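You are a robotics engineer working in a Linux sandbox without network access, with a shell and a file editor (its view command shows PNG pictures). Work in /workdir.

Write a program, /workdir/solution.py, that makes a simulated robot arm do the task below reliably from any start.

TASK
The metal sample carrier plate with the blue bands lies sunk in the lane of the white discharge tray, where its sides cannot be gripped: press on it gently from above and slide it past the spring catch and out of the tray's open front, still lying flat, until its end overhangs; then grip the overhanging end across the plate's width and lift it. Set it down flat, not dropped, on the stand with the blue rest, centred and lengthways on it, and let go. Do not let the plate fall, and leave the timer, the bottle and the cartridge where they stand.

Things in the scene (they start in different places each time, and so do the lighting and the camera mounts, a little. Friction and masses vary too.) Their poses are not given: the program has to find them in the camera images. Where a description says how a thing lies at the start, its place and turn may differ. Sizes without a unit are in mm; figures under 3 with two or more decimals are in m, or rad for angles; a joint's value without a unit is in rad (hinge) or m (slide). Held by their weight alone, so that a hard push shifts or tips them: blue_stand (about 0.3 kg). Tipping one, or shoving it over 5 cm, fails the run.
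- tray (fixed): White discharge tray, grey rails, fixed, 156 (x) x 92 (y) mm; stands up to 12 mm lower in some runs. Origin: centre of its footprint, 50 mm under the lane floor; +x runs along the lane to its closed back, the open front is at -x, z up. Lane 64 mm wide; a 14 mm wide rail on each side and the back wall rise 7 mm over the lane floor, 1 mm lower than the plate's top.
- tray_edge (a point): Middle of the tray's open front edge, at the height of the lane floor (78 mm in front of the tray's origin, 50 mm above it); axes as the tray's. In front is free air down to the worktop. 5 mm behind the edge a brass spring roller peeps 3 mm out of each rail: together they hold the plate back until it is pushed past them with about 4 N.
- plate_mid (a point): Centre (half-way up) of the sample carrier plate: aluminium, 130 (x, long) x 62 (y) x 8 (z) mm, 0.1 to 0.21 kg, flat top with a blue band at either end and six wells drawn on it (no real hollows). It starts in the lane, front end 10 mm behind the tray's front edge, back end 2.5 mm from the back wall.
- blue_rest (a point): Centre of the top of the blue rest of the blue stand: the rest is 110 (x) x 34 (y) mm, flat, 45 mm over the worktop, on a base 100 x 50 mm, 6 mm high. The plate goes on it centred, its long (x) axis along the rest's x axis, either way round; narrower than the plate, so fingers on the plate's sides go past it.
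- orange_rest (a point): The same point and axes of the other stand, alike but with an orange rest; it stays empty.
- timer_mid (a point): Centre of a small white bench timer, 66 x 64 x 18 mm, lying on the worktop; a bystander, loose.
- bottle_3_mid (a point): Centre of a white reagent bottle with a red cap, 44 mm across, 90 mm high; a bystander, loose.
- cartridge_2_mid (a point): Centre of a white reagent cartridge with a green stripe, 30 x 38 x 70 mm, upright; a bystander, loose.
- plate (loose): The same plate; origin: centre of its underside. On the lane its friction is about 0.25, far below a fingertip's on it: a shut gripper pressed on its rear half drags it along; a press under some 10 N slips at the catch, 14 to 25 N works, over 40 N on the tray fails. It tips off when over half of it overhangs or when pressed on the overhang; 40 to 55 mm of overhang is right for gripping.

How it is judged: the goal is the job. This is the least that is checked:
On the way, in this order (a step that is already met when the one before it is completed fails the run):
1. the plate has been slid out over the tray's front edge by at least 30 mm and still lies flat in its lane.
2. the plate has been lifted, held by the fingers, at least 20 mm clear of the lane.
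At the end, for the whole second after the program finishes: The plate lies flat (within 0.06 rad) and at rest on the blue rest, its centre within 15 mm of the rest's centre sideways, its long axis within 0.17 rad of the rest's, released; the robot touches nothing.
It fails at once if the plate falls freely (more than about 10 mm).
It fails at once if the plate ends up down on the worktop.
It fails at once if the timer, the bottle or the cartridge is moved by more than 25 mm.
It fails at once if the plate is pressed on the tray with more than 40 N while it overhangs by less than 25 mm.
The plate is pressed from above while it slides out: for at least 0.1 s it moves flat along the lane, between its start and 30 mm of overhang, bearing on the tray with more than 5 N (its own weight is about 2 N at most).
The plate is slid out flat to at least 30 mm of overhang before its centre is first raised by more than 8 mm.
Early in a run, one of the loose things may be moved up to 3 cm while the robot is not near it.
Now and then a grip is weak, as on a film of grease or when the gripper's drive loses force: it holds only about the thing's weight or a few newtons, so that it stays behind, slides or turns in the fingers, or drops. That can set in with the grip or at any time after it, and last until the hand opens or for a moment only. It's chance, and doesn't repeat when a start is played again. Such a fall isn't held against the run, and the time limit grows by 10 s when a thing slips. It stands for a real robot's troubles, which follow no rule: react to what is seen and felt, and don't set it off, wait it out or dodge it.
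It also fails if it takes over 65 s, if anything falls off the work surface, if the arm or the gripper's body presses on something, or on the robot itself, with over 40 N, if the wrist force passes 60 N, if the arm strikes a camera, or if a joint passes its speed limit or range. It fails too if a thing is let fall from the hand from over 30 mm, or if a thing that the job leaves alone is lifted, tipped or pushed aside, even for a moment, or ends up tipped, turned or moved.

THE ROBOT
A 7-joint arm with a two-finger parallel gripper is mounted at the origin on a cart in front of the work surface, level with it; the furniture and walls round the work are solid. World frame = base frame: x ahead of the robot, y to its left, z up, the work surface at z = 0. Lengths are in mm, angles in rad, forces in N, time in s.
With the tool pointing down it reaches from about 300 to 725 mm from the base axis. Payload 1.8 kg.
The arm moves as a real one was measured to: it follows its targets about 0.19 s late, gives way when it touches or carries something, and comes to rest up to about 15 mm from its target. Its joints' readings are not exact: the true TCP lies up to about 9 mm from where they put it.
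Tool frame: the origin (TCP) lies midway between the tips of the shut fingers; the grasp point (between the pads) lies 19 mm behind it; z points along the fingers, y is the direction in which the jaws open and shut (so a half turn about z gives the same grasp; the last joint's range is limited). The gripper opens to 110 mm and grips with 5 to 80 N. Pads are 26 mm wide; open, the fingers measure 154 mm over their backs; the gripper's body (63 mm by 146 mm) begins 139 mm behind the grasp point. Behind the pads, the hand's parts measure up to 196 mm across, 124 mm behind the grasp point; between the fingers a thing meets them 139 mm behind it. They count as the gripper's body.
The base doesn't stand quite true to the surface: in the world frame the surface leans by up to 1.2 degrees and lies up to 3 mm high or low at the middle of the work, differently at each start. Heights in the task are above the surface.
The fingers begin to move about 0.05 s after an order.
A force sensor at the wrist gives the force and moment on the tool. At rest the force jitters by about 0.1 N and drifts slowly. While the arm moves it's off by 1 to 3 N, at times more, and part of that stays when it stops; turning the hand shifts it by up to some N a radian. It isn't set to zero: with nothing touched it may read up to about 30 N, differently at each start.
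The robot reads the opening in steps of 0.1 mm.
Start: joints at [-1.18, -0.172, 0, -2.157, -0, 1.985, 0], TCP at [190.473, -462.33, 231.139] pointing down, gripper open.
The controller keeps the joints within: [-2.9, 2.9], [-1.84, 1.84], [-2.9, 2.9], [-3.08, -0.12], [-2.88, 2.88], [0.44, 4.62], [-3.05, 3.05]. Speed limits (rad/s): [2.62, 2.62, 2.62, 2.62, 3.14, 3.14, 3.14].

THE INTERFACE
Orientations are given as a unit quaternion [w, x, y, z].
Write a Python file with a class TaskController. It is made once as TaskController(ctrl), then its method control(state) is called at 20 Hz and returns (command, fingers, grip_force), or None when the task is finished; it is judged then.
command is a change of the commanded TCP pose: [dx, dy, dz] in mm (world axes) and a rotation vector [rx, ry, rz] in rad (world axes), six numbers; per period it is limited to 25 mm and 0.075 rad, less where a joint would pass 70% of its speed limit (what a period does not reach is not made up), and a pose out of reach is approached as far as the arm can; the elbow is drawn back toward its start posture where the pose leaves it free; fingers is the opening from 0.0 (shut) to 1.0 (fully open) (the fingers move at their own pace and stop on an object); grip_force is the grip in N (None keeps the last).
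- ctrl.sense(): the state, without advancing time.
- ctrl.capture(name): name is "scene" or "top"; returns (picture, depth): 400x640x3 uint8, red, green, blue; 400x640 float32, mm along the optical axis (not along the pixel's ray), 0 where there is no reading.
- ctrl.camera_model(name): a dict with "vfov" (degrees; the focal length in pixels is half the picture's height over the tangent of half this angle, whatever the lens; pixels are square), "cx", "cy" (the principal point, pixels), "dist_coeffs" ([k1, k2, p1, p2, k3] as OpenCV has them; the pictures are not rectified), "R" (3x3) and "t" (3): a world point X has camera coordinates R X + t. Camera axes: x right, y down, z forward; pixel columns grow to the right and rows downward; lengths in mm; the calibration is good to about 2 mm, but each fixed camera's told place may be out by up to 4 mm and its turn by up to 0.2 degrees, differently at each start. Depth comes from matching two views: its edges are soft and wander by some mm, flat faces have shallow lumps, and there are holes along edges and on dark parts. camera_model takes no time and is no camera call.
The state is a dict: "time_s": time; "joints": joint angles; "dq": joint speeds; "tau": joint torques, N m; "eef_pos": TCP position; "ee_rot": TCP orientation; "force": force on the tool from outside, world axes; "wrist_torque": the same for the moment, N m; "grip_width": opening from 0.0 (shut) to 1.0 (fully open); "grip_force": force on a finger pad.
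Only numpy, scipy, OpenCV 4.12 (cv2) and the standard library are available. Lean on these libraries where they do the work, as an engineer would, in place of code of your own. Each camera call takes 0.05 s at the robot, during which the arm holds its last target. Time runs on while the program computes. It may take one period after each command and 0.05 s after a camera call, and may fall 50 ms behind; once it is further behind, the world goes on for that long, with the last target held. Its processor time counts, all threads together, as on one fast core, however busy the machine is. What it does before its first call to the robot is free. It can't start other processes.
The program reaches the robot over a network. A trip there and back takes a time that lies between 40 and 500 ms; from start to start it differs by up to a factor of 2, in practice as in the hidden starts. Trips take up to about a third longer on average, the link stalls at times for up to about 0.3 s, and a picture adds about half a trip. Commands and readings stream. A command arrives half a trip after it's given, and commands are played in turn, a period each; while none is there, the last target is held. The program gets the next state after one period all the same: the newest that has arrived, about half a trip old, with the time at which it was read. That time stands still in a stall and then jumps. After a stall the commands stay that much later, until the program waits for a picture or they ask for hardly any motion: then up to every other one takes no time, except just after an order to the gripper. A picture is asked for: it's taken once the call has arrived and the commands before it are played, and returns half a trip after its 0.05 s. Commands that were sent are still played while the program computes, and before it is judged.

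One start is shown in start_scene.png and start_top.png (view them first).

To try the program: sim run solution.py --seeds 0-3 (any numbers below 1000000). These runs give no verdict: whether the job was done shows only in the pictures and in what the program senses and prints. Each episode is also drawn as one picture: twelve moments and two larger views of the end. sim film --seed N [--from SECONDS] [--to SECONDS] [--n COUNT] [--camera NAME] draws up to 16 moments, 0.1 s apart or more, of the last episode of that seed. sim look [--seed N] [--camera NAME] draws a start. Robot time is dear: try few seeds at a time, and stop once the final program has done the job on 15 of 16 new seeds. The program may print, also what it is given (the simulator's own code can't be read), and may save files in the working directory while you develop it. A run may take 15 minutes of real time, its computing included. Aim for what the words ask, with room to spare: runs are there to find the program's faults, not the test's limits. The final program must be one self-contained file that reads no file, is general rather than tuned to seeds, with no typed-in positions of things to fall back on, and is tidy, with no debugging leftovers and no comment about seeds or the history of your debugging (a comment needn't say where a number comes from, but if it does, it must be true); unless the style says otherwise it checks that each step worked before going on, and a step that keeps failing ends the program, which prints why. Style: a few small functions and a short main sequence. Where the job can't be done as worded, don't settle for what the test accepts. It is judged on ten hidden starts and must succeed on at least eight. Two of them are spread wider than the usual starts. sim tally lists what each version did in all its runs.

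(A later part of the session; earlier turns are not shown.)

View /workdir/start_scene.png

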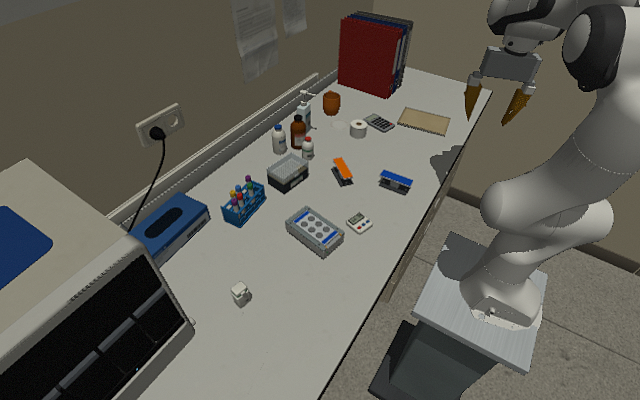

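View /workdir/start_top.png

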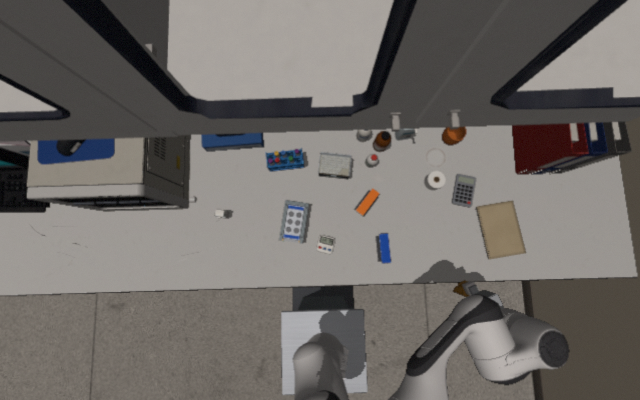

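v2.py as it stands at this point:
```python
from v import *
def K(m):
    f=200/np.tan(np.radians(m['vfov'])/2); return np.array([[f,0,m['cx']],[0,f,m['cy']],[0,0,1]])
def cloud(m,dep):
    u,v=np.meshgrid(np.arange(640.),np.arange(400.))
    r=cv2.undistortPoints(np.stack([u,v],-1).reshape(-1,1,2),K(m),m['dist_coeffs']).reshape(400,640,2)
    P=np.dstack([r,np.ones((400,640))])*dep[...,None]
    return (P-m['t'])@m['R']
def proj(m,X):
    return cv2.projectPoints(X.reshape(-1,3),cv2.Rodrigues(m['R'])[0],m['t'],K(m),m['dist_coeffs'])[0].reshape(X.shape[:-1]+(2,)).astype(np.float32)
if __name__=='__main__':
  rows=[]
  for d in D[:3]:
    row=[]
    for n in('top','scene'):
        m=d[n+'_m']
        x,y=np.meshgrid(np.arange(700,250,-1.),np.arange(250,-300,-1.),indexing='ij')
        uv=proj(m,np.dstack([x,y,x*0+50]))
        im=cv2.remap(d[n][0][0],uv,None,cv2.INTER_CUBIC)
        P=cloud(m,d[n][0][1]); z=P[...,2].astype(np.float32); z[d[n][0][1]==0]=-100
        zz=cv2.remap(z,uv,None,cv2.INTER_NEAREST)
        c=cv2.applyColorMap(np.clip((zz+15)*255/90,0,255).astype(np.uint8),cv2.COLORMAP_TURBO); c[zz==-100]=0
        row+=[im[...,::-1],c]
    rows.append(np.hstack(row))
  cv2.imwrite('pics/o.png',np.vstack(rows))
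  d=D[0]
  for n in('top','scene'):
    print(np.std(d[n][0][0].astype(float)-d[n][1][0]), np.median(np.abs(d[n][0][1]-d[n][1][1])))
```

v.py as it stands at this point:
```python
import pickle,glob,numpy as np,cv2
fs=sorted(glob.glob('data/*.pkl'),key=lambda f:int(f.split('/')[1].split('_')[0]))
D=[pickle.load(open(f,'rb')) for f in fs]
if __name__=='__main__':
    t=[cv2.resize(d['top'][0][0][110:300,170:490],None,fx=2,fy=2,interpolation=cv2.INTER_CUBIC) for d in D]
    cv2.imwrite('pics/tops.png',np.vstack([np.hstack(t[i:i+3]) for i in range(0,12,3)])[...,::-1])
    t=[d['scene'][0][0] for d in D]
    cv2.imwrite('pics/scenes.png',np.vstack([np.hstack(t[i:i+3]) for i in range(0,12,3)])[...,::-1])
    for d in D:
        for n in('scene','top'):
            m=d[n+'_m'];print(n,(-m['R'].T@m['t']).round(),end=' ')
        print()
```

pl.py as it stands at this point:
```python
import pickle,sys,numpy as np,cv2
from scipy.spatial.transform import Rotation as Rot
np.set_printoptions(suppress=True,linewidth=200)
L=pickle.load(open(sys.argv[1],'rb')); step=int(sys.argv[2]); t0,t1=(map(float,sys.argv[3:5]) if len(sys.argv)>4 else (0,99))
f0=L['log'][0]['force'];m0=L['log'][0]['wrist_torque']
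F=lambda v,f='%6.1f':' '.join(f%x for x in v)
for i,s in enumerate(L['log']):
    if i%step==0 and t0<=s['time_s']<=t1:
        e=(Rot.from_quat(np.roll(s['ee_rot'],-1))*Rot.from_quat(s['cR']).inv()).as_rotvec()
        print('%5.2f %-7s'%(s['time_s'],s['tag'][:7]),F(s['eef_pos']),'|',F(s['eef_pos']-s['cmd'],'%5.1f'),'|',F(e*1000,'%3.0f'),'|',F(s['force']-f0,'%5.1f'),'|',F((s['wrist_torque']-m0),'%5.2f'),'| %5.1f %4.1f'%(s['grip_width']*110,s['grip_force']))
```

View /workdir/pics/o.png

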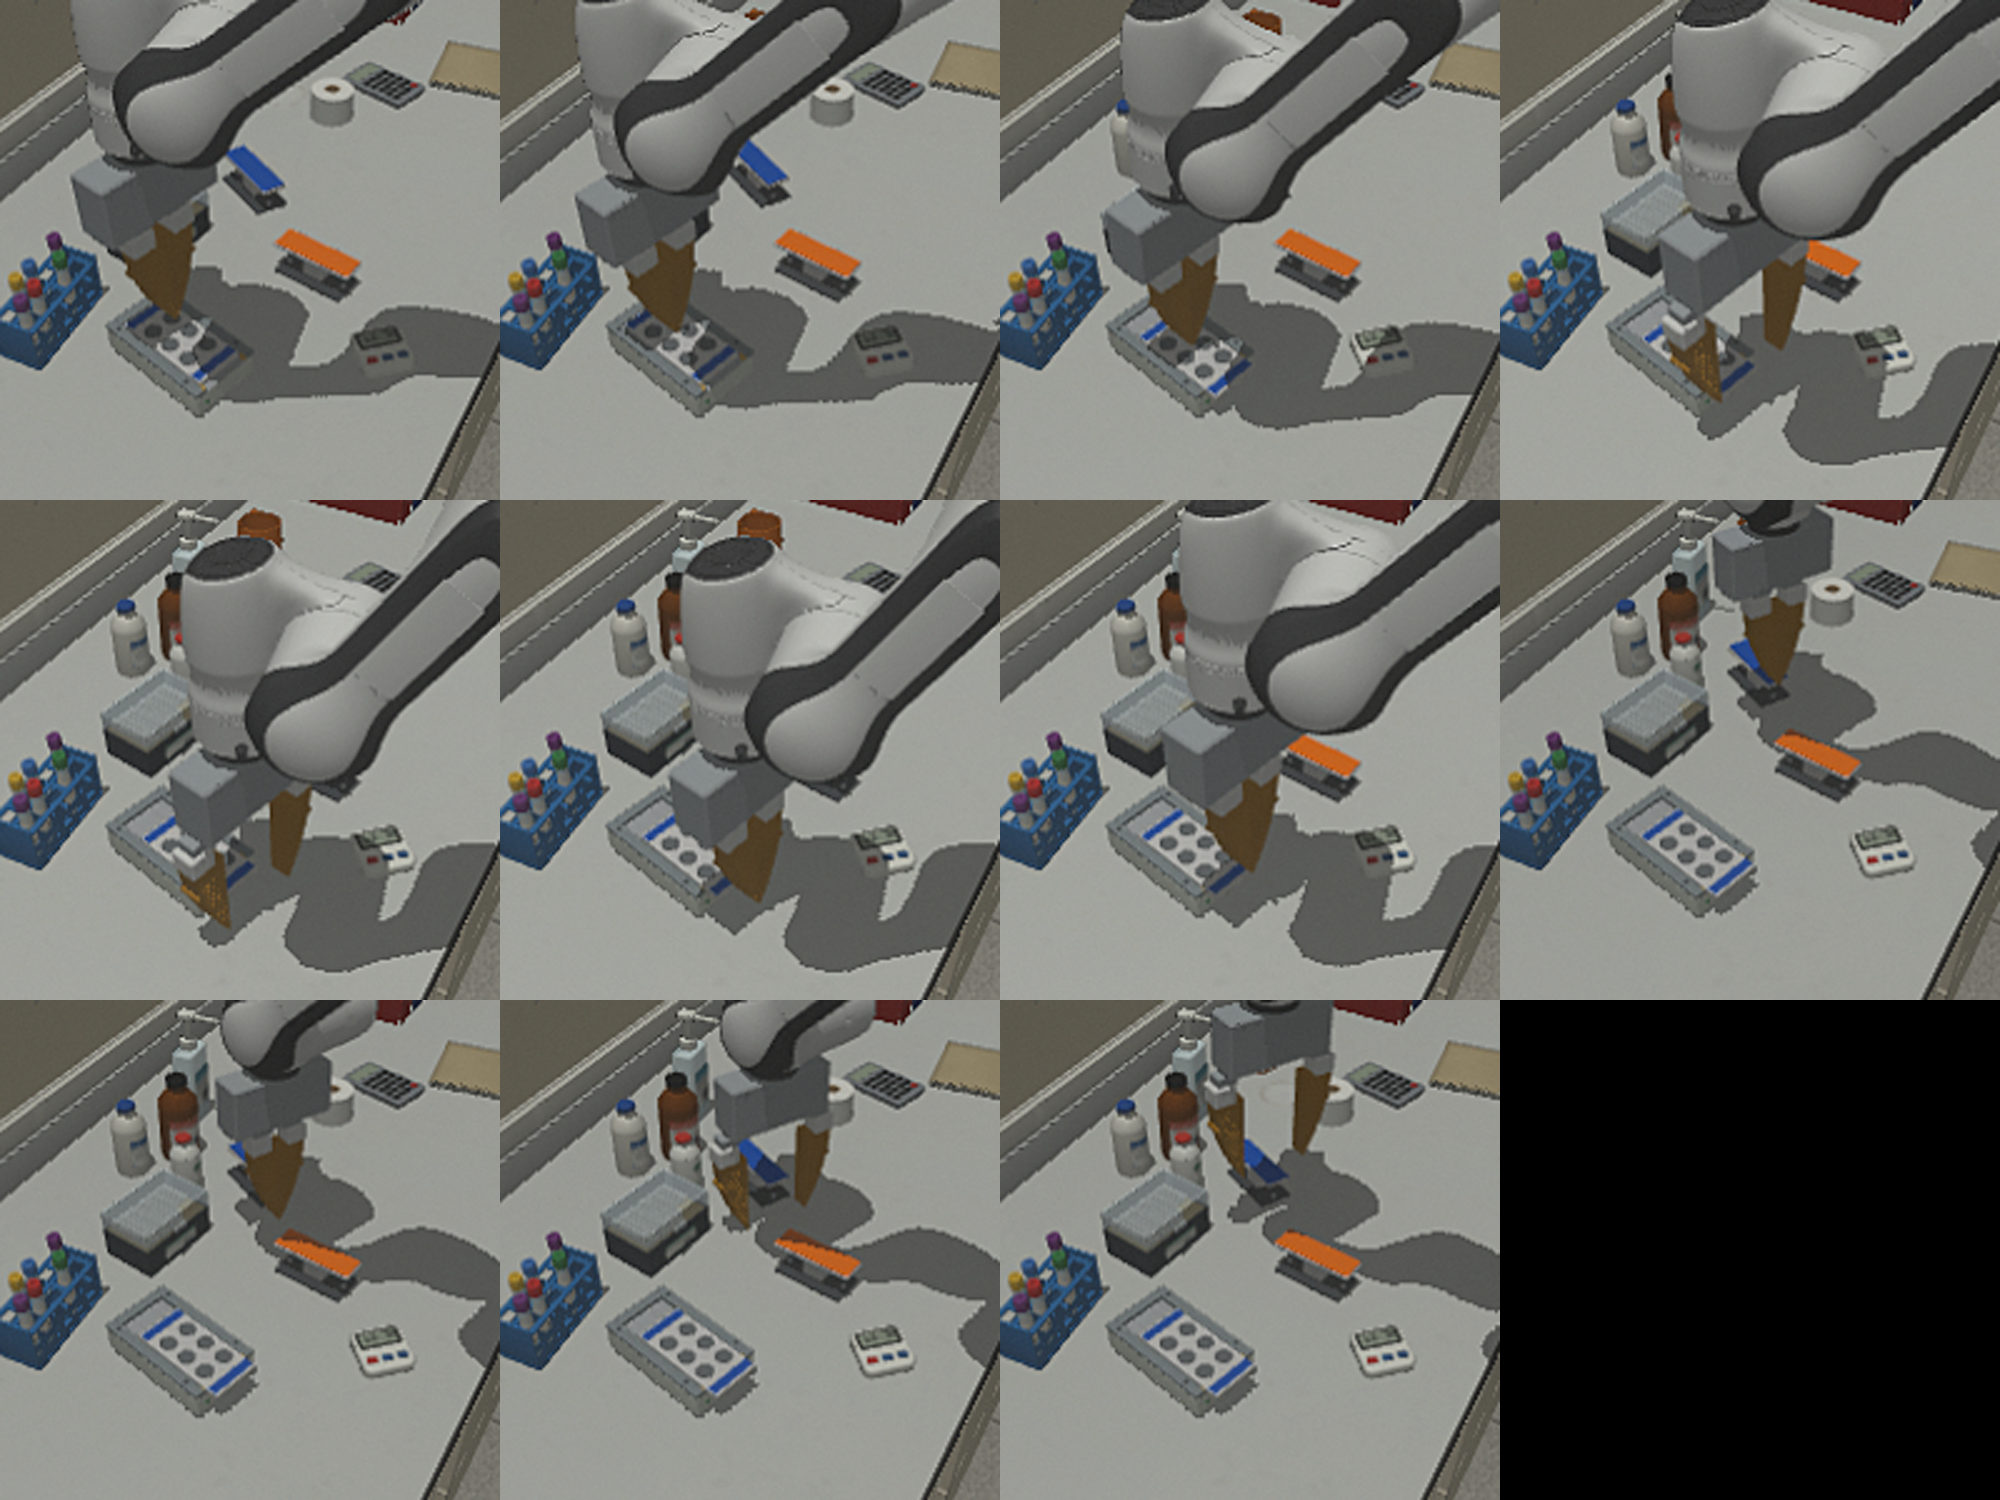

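```bash
cd /workdir; cat > v4.py <<'E'
from v2 import *
from scipy.spatial.transform import Rotation as Rot
np.set_printoptions(suppress=True,linewidth=200,precision=1)
L=pickle.load(open('log/ex1.pkl','rb')); m=L['m']['scene']
T=[]
for k in (0,1,2,3,4,5,7,10):
    tag,st,(im,dep),_=L['pics'][k]
    P=cloud(m,dep); R=Rot.from_quat(np.roll(st['ee_rot'],-1)).as_matrix()
    Q=(P-st['eef_pos'])@R*[1,-1,-1]
    f=im.astype(float); o=(f[...,0]-f[...,2])/(f[...,0]+f[...,2]+10)
    s=(o>.3)&(dep>0)&(np.abs(Q[...,0])<50)&(abs(Q[...,1])<90)&(Q[...,2]>-20)&(Q[...,2]<140)
    q=Q[s]; print(k,len(q),np.median(f[s],0))
    for a in range(0,120,20):
        w=q[(q[:,2]>a)&(q[:,2]<a+20)]
        if len(w): print('  ',a,len(w),np.percentile(w[:,0],[3,50,97]),np.percentile(w[:,1],[3,50,97]))
    c=np.full((480,900,3),255,np.uint8)
    for p in q:
        col=tuple(int(x) for x in cv2.applyColorMap(np.uint8([[np.clip(p[2]*2,0,255)]]),cv2.COLORMAP_JET)[0,0])
        for x,y in((120+3*p[0],420-3*p[2]),(450+3*p[1],420-3*p[2]),(780+3*p[0],240-3*p[1])): cv2.circle(c,(int(x),int(y)),2,col,-1)
    for x in(120,450,780): cv2.line(c,(x,0),(x,480),(0,0,0))
    cv2.line(c,(0,420),(660,420),(0,0,0));cv2.line(c,(700,240),(900,240),(0,0,0))
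    T.append(c)
cv2.imwrite('pics/o.png',np.vstack([np.hstack(T[i:i+2]) for i in range(0,8,2)]))
im=L['pics'][1][2][0]; im2=L['pics'][4][2][0]
cv2.imwrite('pics/o2.png',cv2.resize(np.hstack([im[160:260,250:350],im2[170:270,250:350]]),None,fx=8,fy=8,interpolation=cv2.INTER_NEAREST)[...,::-1])
E
python3 v4.py
```

View /workdir/pics/o.png

View /workdir/pics/o2.png

```text
0 522 [75. 59. 36.]
   0 26 [-22.5 -19.   -2.9] [-16.   -0.7   6.2]
   20 45 [-22.7 -17.   10.5] [-29.3  -2.   17.9]
   40 82 [-23.5 -19.7  13.1] [-43.    5.1  25. ]
   60 102 [-23.3 -20.9   1.9] [-46.6   4.   32.3]
   80 146 [-24.  -20.   -0.4] [-35.7   8.7  35.6]
   100 108 [-23.  -19.5  -6.9] [-28.7   0.2  36.6]
1 479 [76. 60. 36.]
   0 24 [-23.9 -21.1   1.2] [-21.7   1.   10.9]
   20 53 [-23.7 -19.3   2.5] [-31.5   0.3  16.5]
   40 62 [-23.9 -20.9  -6.8] [-30.5   5.7  23.5]
   60 99 [-23.  -20.4  -1.5] [-33.7   6.7  32.9]
   80 125 [-23.  -20.6  -3.4] [-34.    8.6  35.9]
   100 100 [-23.6 -20.5  -5.9] [-33.8  -1.9  34.4]
2 426 [76. 60. 37.]
   0 17 [-23.6 -21.9  22.1] [-14.8  -1.9   7. ]
   20 45 [-23.9 -21.3  -1.2] [-21.8   1.5  17.9]
   40 68 [-22.7 -20.   -9.7] [-27.3   1.8  22.7]
   60 95 [-21.1 -18.7  -5.3] [-33.8   2.4  30.5]
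   80 114 [-20.6 -18.    1.6] [-39.4   2.7  33.1]
   100 72 [-20.9 -18.8  -8.6] [-32.8  -2.6  33.8]
3 632 [78. 61. 36.]
   0 47 [-20.8 -14.   15.9] [-67.2 -50.5  55.7]
   20 69 [-22.7 -17.4  12.9] [-72.  -50.9  61.5]
   40 98 [-22.7 -18.7   9.4] [-72.  -49.1  70.4]
   60 130 [-22.2 -19.3  10.3] [-76.4 -48.3  76.1]
   80 155 [-22.8 -18.8   1.2] [-77.1 -48.9  81.5]
   100 112 [-23.  -18.7  -4.2] [-76.8 -51.1  83.1]
4 554 [78. 61. 37.]
   0 38 [-22.2 -16.2   3. ] [-57.1 -51.5  51.5]
   20 73 [-22.1 -16.5  27.9] [-78.6 -50.9  62.6]
   40 91 [-22.8 -20.    5. ] [-73.9 -50.4  68.9]
   60 106 [-22.6 -20.3  10.2] [-81.9 -51.2  75.8]
   80 130 [-21.7 -19.4   2.3] [-83.4 -50.7  80.8]
   100 96 [-21.6 -19.2  -5.8] [-80.9 -50.   82.2]
5 408 [78. 62. 38.]
   0 13 [-24.  -21.3 -17.7] [-14.9  -3.    4.7]
   20 44 [-23.5 -20.8  -8.1] [-23.4  -2.1  13.3]
   40 56 [-22.5 -20.   -6.8] [-46.9   0.3  24.5]
   60 85 [-22.3 -20.5   6.2] [-37.1   6.7  31.3]
   80 114 [-21.6 -19.7  -1.2] [-34.5   9.2  36.4]
   100 81 [-21.9 -19.9 -11.8] [-37.   -2.   34.7]
7 437 [75. 58. 34.]
   0 26 [-23.9 -19.2  -8.2] [-21.8  -1.    9.7]
   20 54 [-23.2 -18.2  -0.6] [-23.1  -0.1  19.3]
   40 69 [-22.  -19.   -6.3] [-25.9   5.4  24.8]
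   60 82 [-23.8 -21.2  -5.4] [-31.7   8.   33.7]
   80 119 [-26.3 -22.2  -7.2] [-37.    3.5  36.2]
   100 83 [-25.2 -21.7  -3.1] [-29.7  -0.2  36.9]
10 501 [74. 57. 33.]
   0 34 [-21.4 -12.6   6.1] [-76.3 -51.1  49.8]
   20 56 [-21.3 -12.9  22.8] [-74.3 -52.3  60.9]
   40 73 [-24.3 -17.2  22.7] [-75.8 -48.8  69.6]
   60 113 [-23.8 -19.3  26.2] [-77.1  48.1  76.9]
   80 121 [-23.7 -20.3   5.3] [-81.8 -46.1  80.1]
   100 97 [-24.2 -21.3  -3.9] [-79.3 -50.4  80.8]
```

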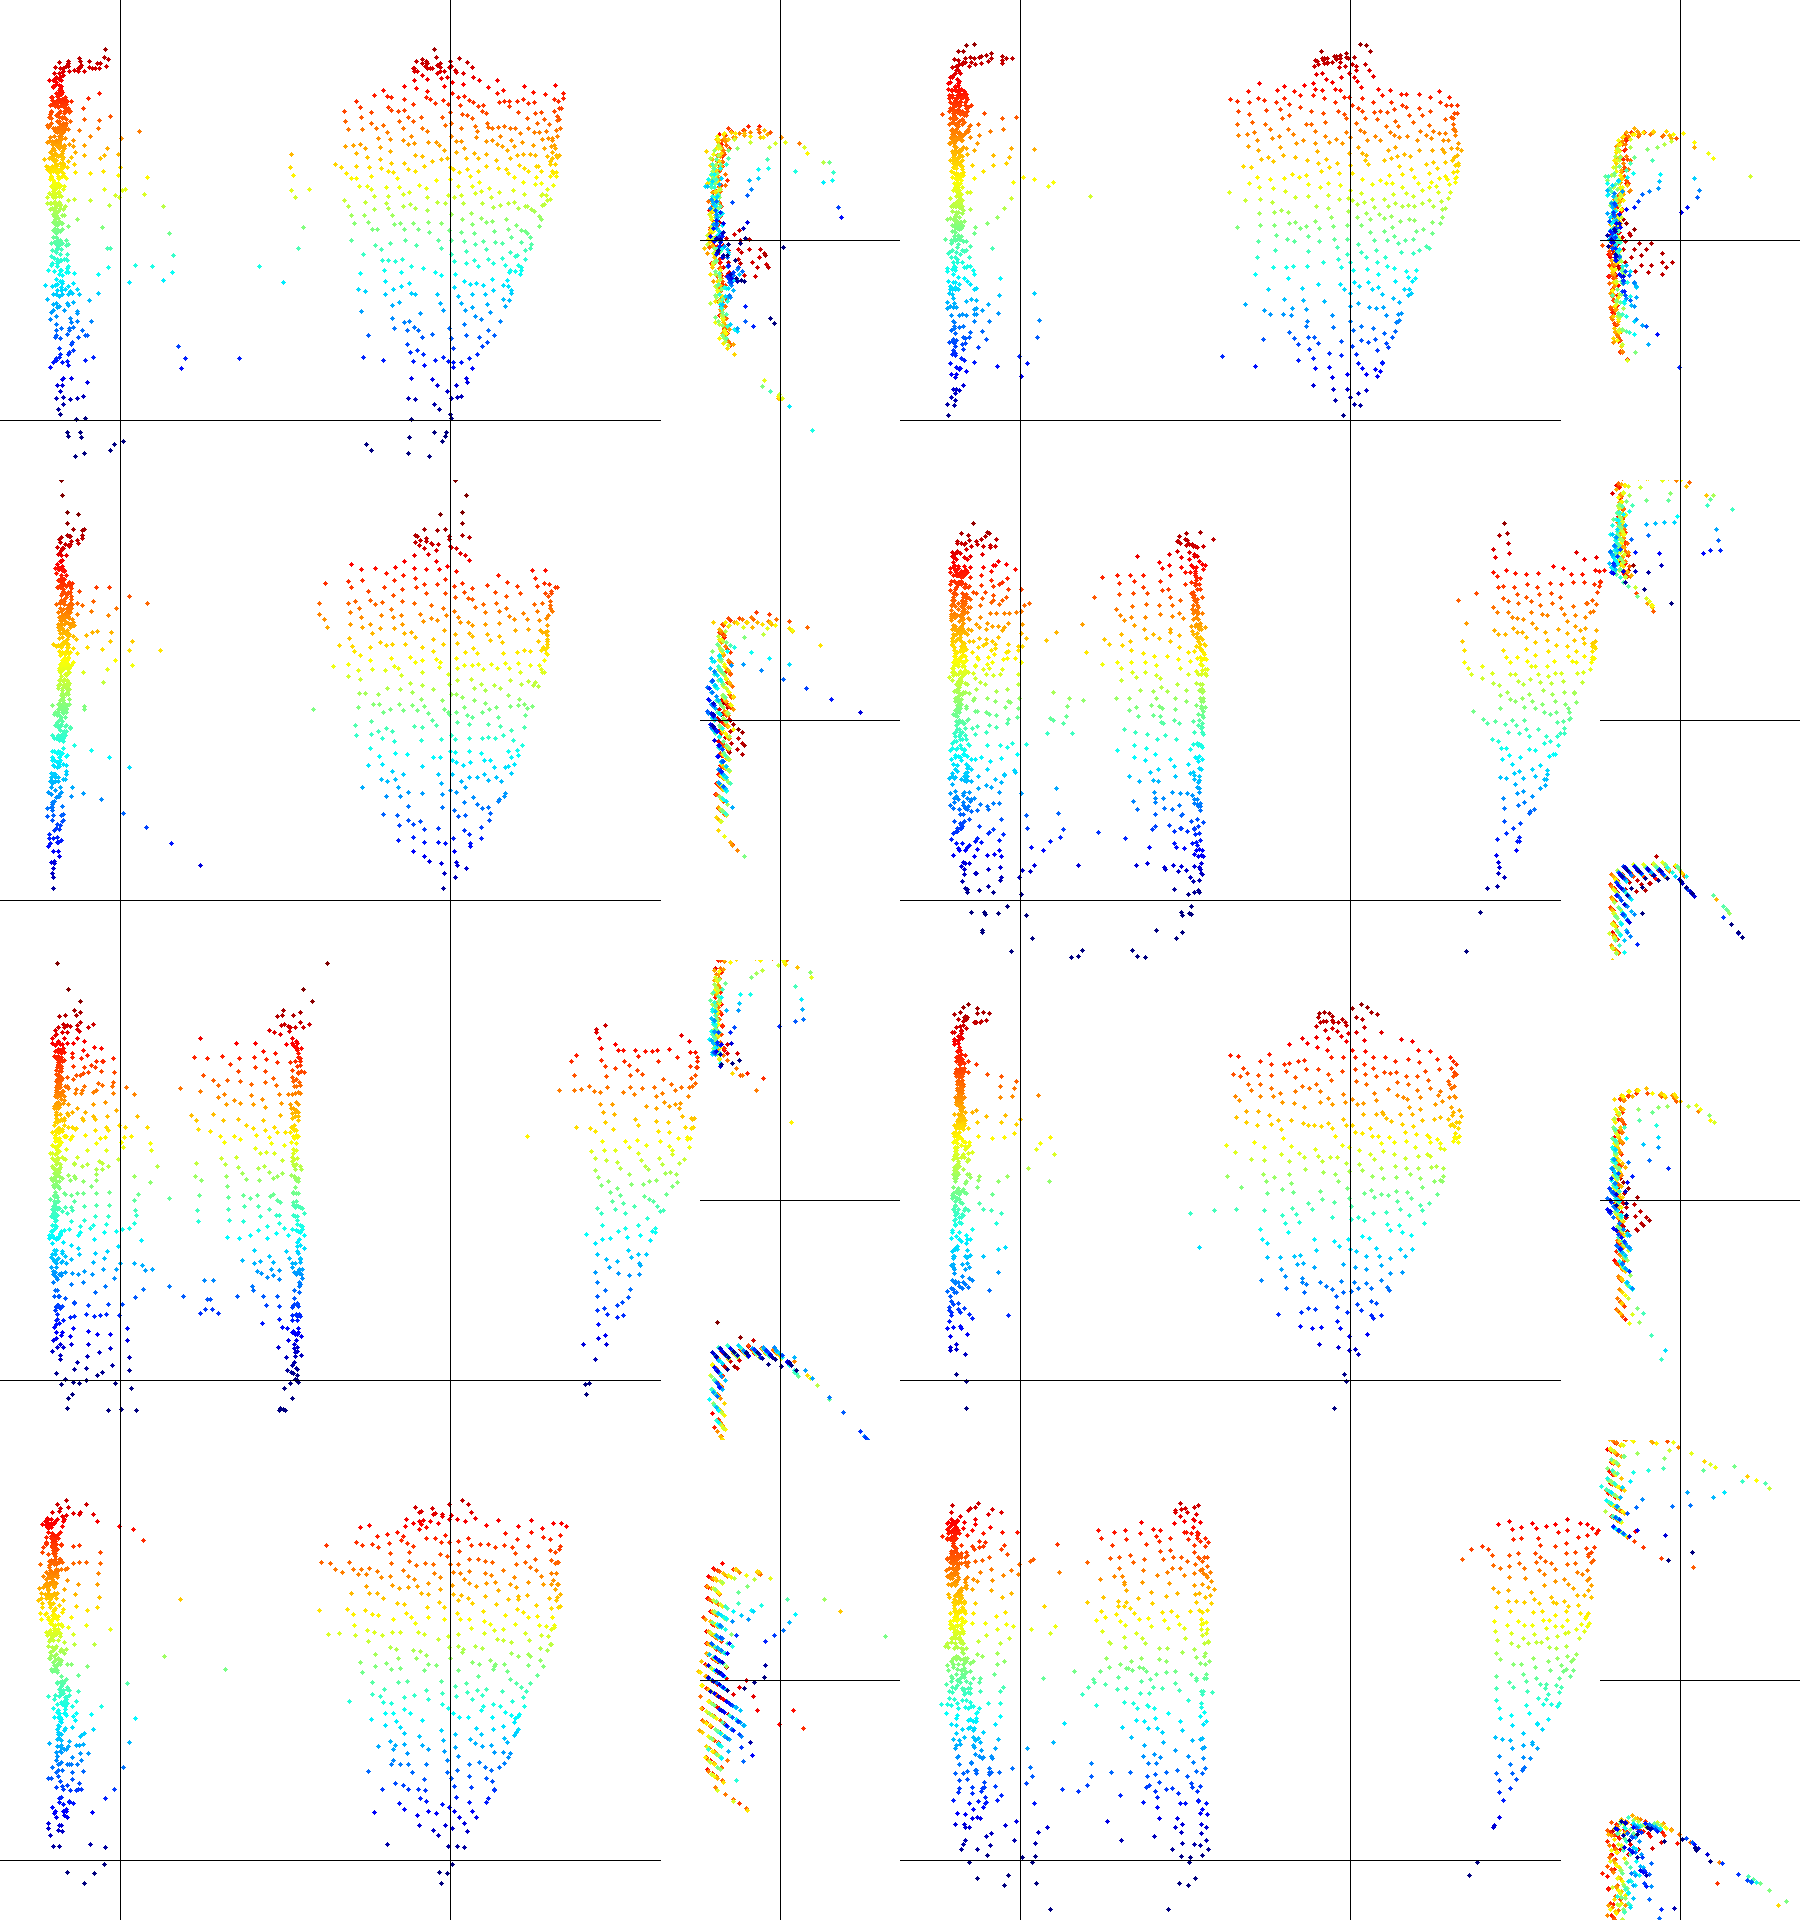

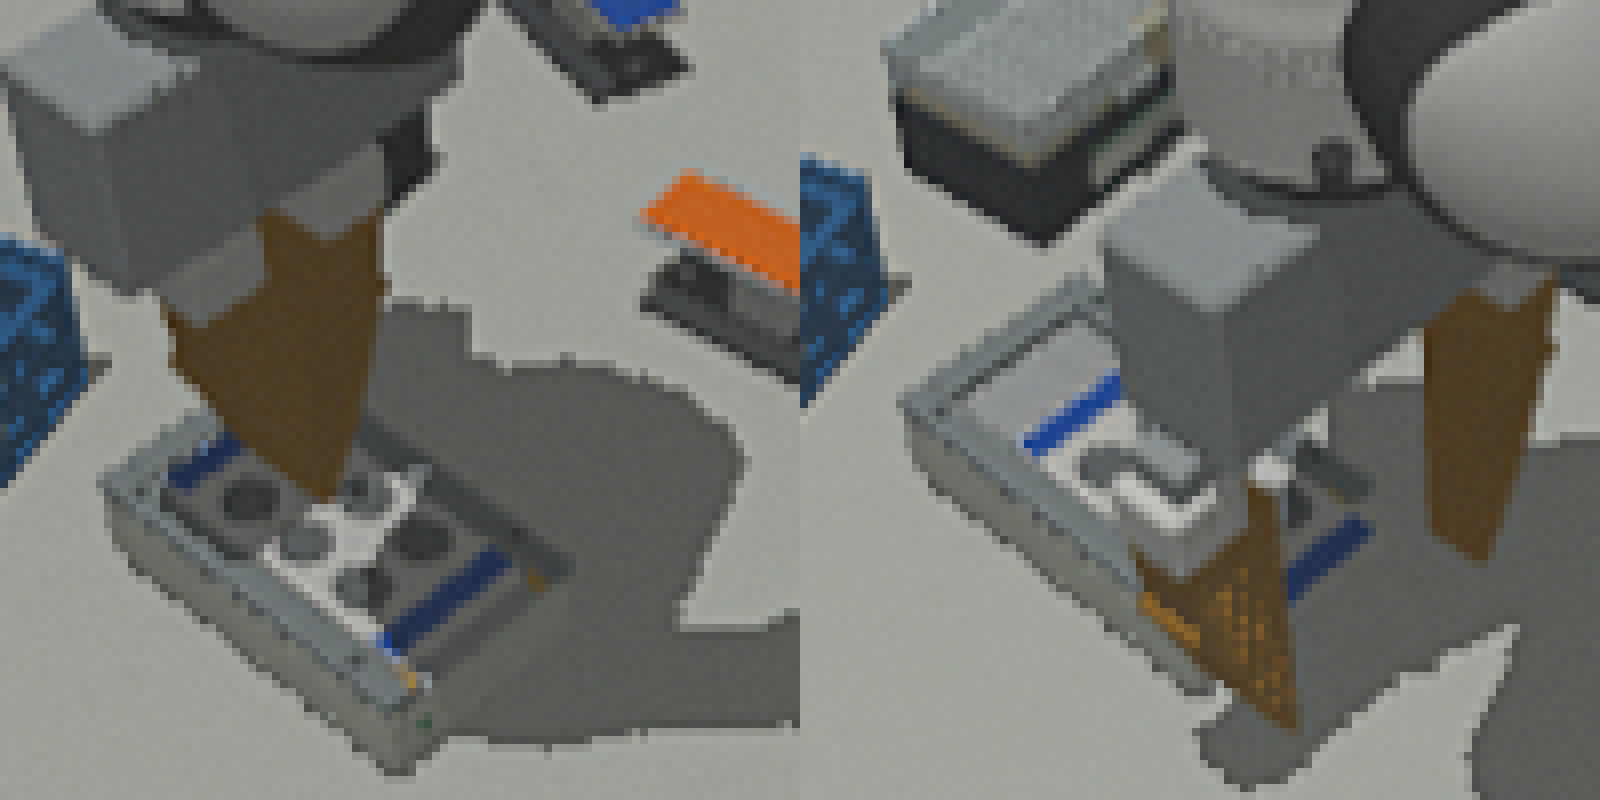

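```bash
cd /workdir; cat > solution.py <<'E'
"""Slide the carrier plate out of its tray, grip its end and lay it on the blue rest.

Lengths are in mm, angles in rad, forces in N. Places are given as the scene camera sees them;
Arm.offset ties them to the joint readings. Steps are generators that yield one command a period.
"""
from collections import deque, namedtuple

import cv2
import numpy as np
from scipy.optimize import least_squares
from scipy.spatial.transform import Rotation

DT = 0.05
UP = np.array([0.0, 0.0, 1.0])
FULL_OPENING = 110

PLATE_LENGTH, PLATE_WIDTH, PLATE_THICKNESS = 130, 62, 8
BAND_SIZE, BAND_FROM_CENTRE = (60, 12), 56
REST_SIZE = (110, 34)
EDGE_FROM_PLATE_CENTRE = 75     # the tray's front edge, before the plate is moved

PRESS_FORCE, PRESS_BEHIND_CENTRE = 19, 33
OVERHANG = 48
GRIP_FORCE, GRIP_FROM_CENTRE, GRIP_DEPTH = 50, 42, 18
HOVER_HEIGHT = 115              # of the fingertips, over the tray and the rest
TRIES = 3

Place = namedtuple("Place", "centre yaw")       # middle of a top face, heading of its long axis


class Failed(Exception):
    """A step could not be done; the text says why."""


def heading(yaw):
    return np.array([np.cos(yaw), np.sin(yaw), 0.0])


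def bearing(vector):
    return np.arctan2(vector[1], vector[0])


def outward(centre, yaw):
    """The place with its long axis pointing away from the robot."""
    return Place(centre, bearing(heading(yaw) * np.sign(heading(yaw) @ centre)))


def pointing_down(yaw):
    return Rotation.from_euler("xz", [np.pi, yaw])


# ---------------------------------------------------------------- seeing

class Camera:
    """A fixed camera and its latest picture, with a world point for every pixel."""

    def __init__(self, ctrl, name):
        self.ctrl, self.name = ctrl, name
        model = ctrl.camera_model(name)
        focal = 200 / np.tan(np.radians(model["vfov"]) / 2)
        matrix = np.array([[focal, 0, model["cx"]], [0, focal, model["cy"]], [0, 0, 1]])
        pixels = np.dstack(np.meshgrid(np.arange(640.0), np.arange(400.0))).reshape(-1, 1, 2)
        rays = cv2.undistortPoints(pixels, matrix, np.asarray(model["dist_coeffs"]))
        self.rays = np.dstack([rays.reshape(400, 640, 2), np.ones((400, 640))]) @ model["R"]
        self.origin = -np.asarray(model["t"]) @ model["R"]

    def look(self):
        picture, depth = self.ctrl.capture(self.name)
        self.points = self.origin + self.rays * np.where(depth > 0, depth, np.nan)[..., None]
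        red, blue = picture[..., 0].astype(np.float32), picture[..., 2].astype(np.float32)
        blueness = (blue - red) / (blue + red + 10)
        worktop = np.abs(self.points[..., 2]) < 15
        self.blueness = blueness - np.median(blueness[worktop])
        return self

    def on_level(self, pixels, height):
        """Where the rays of some pixels meet a level plane."""
        rays = self.rays[pixels]
        return self.origin + rays * (height - self.origin[2]) / rays[:, 2:]


def blue_patches(view, size, low, high):
    """The level blue rectangles of the given size between two heights."""
    heights = view.points[..., 2]
    mask = (view.blueness > 0.2) & ~(heights < low - 40) & ~(heights > high + 40)
    _, labels, stats, _ = cv2.connectedComponentsWithStats(mask.astype(np.uint8))
    found = []
    for label in np.flatnonzero((stats[:, 4] > 15) & (stats[:, 4] < 1500)):
        pixels = labels == label
        height = np.ma.median(np.ma.masked_invalid(heights[pixels]))
        if not low < height < high:
            continue
        points = view.on_level(pixels, height)
        spread, axes = np.linalg.eigh(np.cov(points[:, :2].T))
        if np.all(np.abs(np.sqrt(12 * np.abs(spread[::-1])) - size) < 7):
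            found.append(outward(points.mean(axis=0), bearing(axes[:, 1])))
    return found


def find_rest(view):
    return next(iter(blue_patches(view, REST_SIZE, 20, 70)), None)


def find_plate(view):
    """The plate, known by its two bands."""
    bands = blue_patches(view, BAND_SIZE, -15, 85)
    for index, one in enumerate(bands):
        for other in bands[:index]:
            span = one.centre - other.centre
            if abs(np.linalg.norm(span) - 2 * BAND_FROM_CENTRE) < 8:
                return outward((one.centre + other.centre) / 2, bearing(span))
    return None


def find_band(view, near, within):
    """The middle of a band near an expected point."""
    bands = blue_patches(view, BAND_SIZE, near[2] - 15, near[2] + 15)
    return next((b.centre for b in bands if np.linalg.norm(b.centre - near) < within), None)


def find_lane(view):
    """The plate in its lane, heading from the open front (the end with the brass rollers) to the back."""
    plate = find_plate(view)
    if plate is None:
        raise Failed("the plate is not to be seen")
    local = Rotation.from_euler("z", -plate.yaw).apply(view.points.reshape(-1, 3) - plate.centre)
    brass = []
    for end in (-1, 1):
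        near = np.linalg.norm(np.c_[local[:, 0] - 70 * end, np.abs(local[:, 1]) - 32, local[:, 2]], axis=1) < 12
        brass.append(np.sort(-view.blueness.ravel()[near])[-6:].sum())
    return plate if brass[0] > brass[1] else Place(plate.centre, plate.yaw + np.pi)


def find_fingertips(view, tcp, tool):
    """Correct the TCP sideways by fitting a wedge to the amber points of the shut fingers."""
    local = tool.inv().apply(view.points[view.blueness < -0.2] - tcp)
    x, y, z = local[np.all(np.abs(local - [0, 0, -50]) < [35, 55, 30], axis=1)].T
    if len(x) < 40:
        raise Failed("the fingers are not to be seen")

    def outside(shift):
        return np.maximum(np.abs(x - shift[0]) - 13, np.abs(y - shift[1]) - (4 - 0.39 * z))

    fits = [least_squares(outside, [dx, 0], loss="cauchy", f_scale=2) for dx in (-8, 0, 8)]
    return tcp + tool.apply([*min(fits, key=lambda fit: fit.cost).x, 0])


def find_droop(view, tcp, yaw):
    """The angle by which the held plate hangs down from the grip, or None if it is not seen."""
    local = Rotation.from_euler("z", -yaw).apply(view.points.reshape(-1, 3) - tcp - GRIP_DEPTH * UP)
    along, _, up = local[np.abs(local[:, 1]) < 25].T
    angle, radius = np.arctan2(-up, along), np.hypot(up, along)
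    angle = angle[(radius > 45) & (radius < 105) & (angle > -0.25) & (angle < 2.0)]
    if len(angle) < 15:
        return None
    return np.median(angle[np.abs(angle - np.percentile(angle, 25)) < 0.12])


# ---------------------------------------------------------------- moving

class Arm:
    """Moves the soft, sticky arm; a slow integrator trims away the distance left to its target."""

    TRIM_RATE = 2.0
    TRIM_LIMIT = np.array([20, 20, 20, 0.05, 0.05, 0.05])

    def __init__(self, state):
        self.state, self.fresh = state, True
        self.offset, self.trim = np.zeros(3), np.zeros(6)
        self.pos, self.rot = self.tcp, self.tool
        self.sent = self.pos, self.rot
        self.trail = deque(maxlen=7)        # targets that the lagging arm has yet to answer
        self.forces = deque(maxlen=4)
        self.tare = state["force"]
        self.opening, self.grip_force = FULL_OPENING, GRIP_FORCE

    def read(self, state):
        self.fresh = state["time_s"] > self.state["time_s"]
        self.state = state
        self.forces.append(state["force"])

    @property
    def tcp(self):
        return self.state["eef_pos"] + self.offset

    @property
    def tool(self):
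        return Rotation.from_quat(np.roll(self.state["ee_rot"], -1))

    @property
    def width(self):
        return self.state["grip_width"] * FULL_OPENING

    @property
    def push(self):
        """The force with which the hand bears down."""
        return (self.state["force"] - self.tare)[2]

    def zero_force(self):
        self.tare = np.mean(self.forces, axis=0)

    def calibrate(self, seen_tcp):
        shift = seen_tcp - self.tcp
        self.offset, self.pos = self.offset + shift, self.pos + shift
        self.trail.clear()

    def step(self, pos, rot=None, trim=1):
        """One period. `trim` is 1 or 0, for all or for each of the six axes."""
        self.pos, self.rot = pos, self.rot if rot is None else rot
        self.trail.append((self.pos, self.rot))
        due_pos, due_rot = self.trail[0]
        slow = np.linalg.norm(pos - due_pos) < 18 and (self.rot * due_rot.inv()).magnitude() < 0.03
        if slow and self.fresh:
            miss = np.r_[due_pos - self.tcp, (due_rot * self.tool.inv()).as_rotvec()]
            miss = np.clip(miss, -self.TRIM_LIMIT / 3, self.TRIM_LIMIT / 3)
            self.trim = np.clip(self.trim + self.TRIM_RATE * DT * miss * trim, -self.TRIM_LIMIT, self.TRIM_LIMIT)
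        goal = pos - self.offset + self.trim[:3], Rotation.from_rotvec(self.trim[3:]) * self.rot
        change = np.r_[goal[0] - self.sent[0], (goal[1] * self.sent[1].inv()).as_rotvec()]
        self.sent = goal
        yield change, self.opening / FULL_OPENING, self.grip_force

    def wait(self, seconds, trim=0):
        for _ in range(round(seconds / DT)):
            yield from self.step(self.pos, trim=trim)

    def move(self, pos, yaw=None, speed=250, trim=1):
        """A smooth straight move of the target, at a mean speed."""
        start_pos, start_rot = self.pos, self.rot
        turn = np.zeros(3) if yaw is None else (pointing_down(yaw) * start_rot.inv()).as_rotvec()
        seconds = 0.35 + max(np.linalg.norm(pos - start_pos) / speed, np.linalg.norm(turn) / 0.8)
        for phase in np.linspace(0, np.pi, round(seconds / DT) + 1)[1:]:
            share = (1 - np.cos(phase)) / 2
            rot = Rotation.from_rotvec(share * turn) * start_rot
            yield from self.step(start_pos + share * (pos - start_pos), rot, trim)

    def settle(self, within, seconds=2.0):
        """Wait until the hand is all but still near its target."""
        for _ in range(round(seconds / DT)):
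            yield from self.step(self.pos)
            if np.linalg.norm(self.pos - self.tcp) < within and np.abs(self.state["dq"]).max() < 0.03:
                return

    def lower(self, height, force, speed):
        """Go straight down to a height. Returns False if something pushes back before that."""
        self.zero_force()
        while self.tcp[2] > height + 1 and self.pos[2] > height - 25:
            if self.push > force:
                return False
            rate = np.clip(2 * (self.tcp[2] - height), 8, speed) * self.fresh
            yield from self.step(self.pos - rate * DT * UP, trim=np.array([1, 1, 0, 1, 1, 1]))
        return True

    def fingers(self, opening, force=GRIP_FORCE):
        self.opening, self.grip_force = opening, force
        yield from self.wait(0.7)


# ---------------------------------------------------------------- the job

def press_and_drag(arm, way, distance):
    """Press down on the plate, drag it a distance, then take the sideways strain off the arm."""
    def bear_down():
        return UP * np.clip(1.6 * (arm.push - PRESS_FORCE), -28, 28) * DT * arm.fresh

    arm.zero_force()
    above = arm.pos
    while arm.push < PRESS_FORCE - 4:
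        if arm.tcp[2] < above[2] - 40 or arm.pos[2] < above[2] - 90:
            raise Failed("the fingers found nothing to press on")
        yield from arm.step(arm.pos + bear_down(), trim=np.array([1, 1, 0, 1, 1, 1]) * (arm.push < 2))
    start = arm.tcp
    while (left := distance - (arm.tcp - start) @ way) > 2 and (arm.pos - arm.tcp) @ way < 90:
        speed = np.clip(1.5 * left, 6, 40) * arm.fresh
        yield from arm.step(arm.pos + bear_down() + way * speed * DT, trim=0)
    strain = ((arm.pos - arm.tcp) @ way) * way
    yield from arm.move(arm.pos - strain + 0.6 * (arm.tcp - arm.pos)[2] * UP, speed=120, trim=0)
    yield from arm.wait(0.3)


def slide_out(arm, scene, lane):
    """Drag the plate until it overhangs enough. Returns where it then lies."""
    inward, plate = heading(lane.yaw), lane
    arm.opening = 0
    yield from arm.move(lane.centre + HOVER_HEIGHT * UP, lane.yaw, speed=300)
    overhang = PLATE_LENGTH / 2 - EDGE_FROM_PLATE_CENTRE
    for _ in range(TRIES):
        yield from arm.move(plate.centre + PRESS_BEHIND_CENTRE * inward + 18 * UP, speed=150)
        yield from arm.settle(6)
        yield from press_and_drag(arm, -inward, OVERHANG - overhang)
        view = scene.look()
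        arm.calibrate(find_fingertips(view, np.r_[arm.tcp[:2], lane.centre[2]], arm.tool))
        band = find_band(view, lane.centre - (BAND_FROM_CENTRE + 35) * inward, within=45)
        yield from arm.move(arm.tcp + 30 * UP, speed=120, trim=0)
        if band is None:
            raise Failed("the plate's front band is not to be seen after the slide")
        travel = (lane.centre - band) @ inward - BAND_FROM_CENTRE
        plate = Place(lane.centre - travel * inward, lane.yaw)
        overhang = travel + PLATE_LENGTH / 2 - EDGE_FROM_PLATE_CENTRE
        print(f"slid out: {overhang:.0f} mm of overhang")
        if overhang > 41:
            return plate
    raise Failed("the plate does not slide out far enough")


def pick_up(arm, scene, plate):
    spot = plate.centre - GRIP_FROM_CENTRE * heading(plate.yaw)
    arm.opening = PLATE_WIDTH + 30
    yield from arm.move(spot + 25 * UP, plate.yaw, speed=150)
    yield from arm.move(spot + 8 * UP, speed=100)
    yield from arm.settle(3)
    if not (yield from arm.lower(spot[2] - GRIP_DEPTH, force=5, speed=35)):
        raise Failed("blocked")
    yield from arm.fingers(0)
    print("grip", arm.width, arm.tcp - spot)
    scene.look()
    yield from arm.move(arm.pos + 45 * UP, speed=80, trim=0)
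    yield from arm.wait(0.3)
    print("droop", find_droop(scene.look(), arm.tcp, plate.yaw), arm.width)


def put_down(arm, scene, rest):
    side_on = bearing(rest.centre - scene.origin) + 1.2
    yield from arm.move(np.r_[arm.pos[:2], rest.centre[2] + HOVER_HEIGHT], speed=150)
    yield from arm.move(rest.centre - GRIP_FROM_CENTRE * heading(rest.yaw) + HOVER_HEIGHT * UP, side_on)
    yield from arm.settle(8)
    view = scene.look()
    yaw = bearing(arm.tool.apply([1, 0, 0]))
    band = find_band(view, arm.tcp + GRIP_DEPTH * UP + (GRIP_FROM_CENTRE + BAND_FROM_CENTRE) * heading(yaw), 25)
    held = Rotation.from_euler("z", -yaw).apply(band - arm.tcp) - [BAND_FROM_CENTRE, 0, 0]
    print("droop", find_droop(view, arm.tcp, yaw), arm.width, held, find_rest(view), rest)
    rest = find_rest(view) or rest
    spot = rest.centre - Rotation.from_euler("z", rest.yaw).apply([held[0], held[1], GRIP_DEPTH - PLATE_THICKNESS])
    yield from arm.move(spot + 18 * UP, rest.yaw, speed=120)
    yield from arm.settle(3)
    free = yield from arm.lower(spot[2] - 12, force=3, speed=15)
    print("down", free, arm.tcp - spot)
    yield from arm.wait(0.3)
    scene.look()
    yield from arm.fingers(PLATE_WIDTH + 22)
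    yield from arm.move(arm.pos + HOVER_HEIGHT * UP, speed=120)
    yield from arm.wait(0.3)
    return rest


def do_job(arm, scene, top):
    view = scene.look()
    lane, rest = find_lane(view), find_rest(view)
    top.look()
    plate = yield from slide_out(arm, scene, lane)
    yield from pick_up(arm, scene, plate)
    top.look()
    rest = yield from put_down(arm, scene, rest)
    plate = find_plate(scene.look())
    print("end", plate and (plate.centre - rest.centre, plate.yaw - rest.yaw))


class TaskController:
    def __init__(self, ctrl):
        scene, top = Camera(ctrl, "scene"), Camera(ctrl, "top")
        self.arm = Arm(ctrl.sense())
        self.job = do_job(self.arm, scene, top)

    def control(self, state):
        self.arm.read(state)
        try:
            return next(self.job, None)
        except Failed as reason:
            print(f"stopped: {reason}")
            return None
E
cat > devtail.py <<'E'

import pickle as _pk, sys as _sys, traceback as _tb
np.set_printoptions(precision=2, suppress=True)
_Base = TaskController
class _Ctrl:
    def __init__(s, c, o): s.c, s.o = c, o
    def sense(s): return s.c.sense()
    def camera_model(s, n): return s.c.camera_model(n)
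    def capture(s, n):
        r = s.c.capture(n); a = s.o.arm
        s.o.pics.append((n, dict(s.c.sense(), offset=a.offset.copy(), tcp=a.tcp), r)); return r
class TaskController(_Base):
    def __init__(s, ctrl):
        s.log, s.pics, s.c = [], [], ctrl
        super().__init__(_Ctrl(ctrl, s))
    def control(s, st):
        try:
            r = super().control(st)
        except Exception:
            print(_tb.format_exc()); r = None
        g, tag = s.job, []
        while g is not None and getattr(g, 'gi_frame', None): tag.append(g.gi_code.co_name); g = g.gi_yieldfrom
        if r is not None and '_tamper' in globals(): r = _tamper(s, st, tag, r)
        a = s.arm
        s.log.append(dict(st, cmd=a.pos - a.offset, cR=a.rot.as_quat(), trim=a.trim.copy(), tag='.'.join(t[:6] for t in tag[1:-1])))
        if r is None:
            o = -s.c.camera_model('scene')['t'] @ s.c.camera_model('scene')['R']
            name = 'log/r%d_%d.pkl' % (round(o[0]), round(o[1]))
            _pk.dump(dict(log=s.log, pics=s.pics, m={n: s.c.camera_model(n) for n in ('scene', 'top')}), open(name, 'wb'))
            print(name, 'offset', a.offset)
        return r
E
sed -i "s/'%5.2f %-7s'%(s\['time_s'\],s\['tag'\]\[:7\])/'%5.2f %-20s'%(s['time_s'],s['tag'][-20:])/" pl.py
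cat > t1.py <<'E'
from v import *
import solution as S, time
np.set_printoptions(precision=2,suppress=True)
class C:
    def __init__(s,d): s.d=d
    def camera_model(s,n): return s.d[n+'_m']
    def capture(s,n): return s.d[n][0]
for d in D:
    sc=S.Camera(C(d),'scene'); t=time.time(); sc.look(); l=S.find_lane(sc); r=S.find_rest(sc); t=time.time()-t
    tp=S.Camera(C(d),'top').look()
    local = S.Rotation.from_euler("z", -l.yaw).apply(sc.points.reshape(-1, 3) - l.centre)
    b=[np.sort(-sc.blueness.ravel()[np.linalg.norm(np.c_[local[:, 0] - 70 * e, np.abs(local[:, 1]) - 32, local[:, 2]], axis=1) < 12])[-6:].sum() for e in(-1,1)]
    print(round(t,3),l.centre,round(l.yaw,2),np.array(b),r.centre,round(r.yaw,2), (S.find_rest(tp).centre-S.find_plate(tp).centre+l.centre-r.centre))
L=pickle.load(open('log/ex1.pkl','rb'))
for k in (0,1,2,5,7):
    _,st,p,_=L['pics'][k]; sc=S.Camera(C({'scene_m':L['m']['scene'],'scene':[p]}),'scene').look()
    R=S.Rotation.from_quat(np.roll(st['ee_rot'],-1)); tcp=st['eef_pos']-[0,0,3]
    print(S.find_fingertips(sc,tcp,R)-tcp,S.blue_patches(sc,S.BAND_SIZE,30,70))
E
python3 t1.py
```

```text
0.067 [556.8  100.59  49.91] -0.24 [ 2.   -0.09] [ 642.03 -222.1    43.55] -0.48 [ 2.28 -3.75 -2.87]
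0.053 [617.58 241.3   44.35] 0.55 [2.6  0.08] [426.45 -93.43  42.45] -0.06 [-0.78 -0.78 -0.34]
0.045 [553.96  95.02  54.61] 0.25 [ 2.33 -0.08] [ 423.32 -217.12   38.13] -0.1 [ 1.8   2.16 -0.29]
0.057 [535.95 175.34  53.36] -0.17 [ 2.96 -0.09] [ 501.58 -197.51   34.82] -0.37 [ 0.36 -2.66  0.7 ]
0.046 [567.12 104.74  63.39] -0.18 [ 1.79 -0.09] [ 613.97 -209.55   50.15] -0.11 [-0.66 -0.73 -2.43]
0.074 [498.71 157.18  53.03] -0.02 [2.77 0.11] [ 524.51 -345.72   36.06] -0.29 [-0.11 -0.34 -0.36]
0.047 [542.38 163.12  55.11] 0.05 [ 1.79 -0.06] [ 430.44 -185.89   49.04] 0.19 [-0.07 -0.89  1.1 ]
0.068 [432.01 289.85  60.21] -0.05 [2.75 0.2 ] [447.48 -92.83  43.41] -0.27 [ 4.13 -2.39 -3.7 ]
0.07 [530.58 271.17  51.51] 0.42 [2.31 0.18] [ 497.95 -255.82   49.81] -0.28 [ 1.29 -3.36 -4.07]
0.075 [518.07  58.19  58.91] -0.13 [ 1.89 -0.13] [432.56 -89.19  47.46] -0.21 [ 1.77 -1.44 -1.64]
0.058 [478.49 261.38  51.15] 0.41 [3.99 0.27] [ 541.79 -331.07   41.03] -0.44 [-1.02  2.77  4.53]
0.044 [504.09  85.34  50.34] -0.24 [ 2.72 -0.11] [ 617.22 -170.42   43.38] -0.1 [ 0.55 -1.09  0.62]
[-7.82  0.7   0.1 ] [Place(centre=array([502.22, 115.83,  51.16]), yaw=np.float64(1.3318721069034036))]
[-8.29  0.11  0.07] [Place(centre=array([502.3 , 113.95,  50.6 ]), yaw=np.float64(1.3191203368148101))]
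[-7.3  -1.81 -0.39] [Place(centre=array([476.92, 122.61,  50.99]), yaw=np.float64(1.3175508905229605))]
[-8.39 -1.2   0.11] []
[-6.66  3.25  0.1 ] [Place(centre=array([583.91,  94.71,  50.77]), yaw=np.float64(1.326934863936521)), Place(centre=array([475.6 , 120.63,  51.45]), yaw=np.float64(1.3090097685457682))]
```

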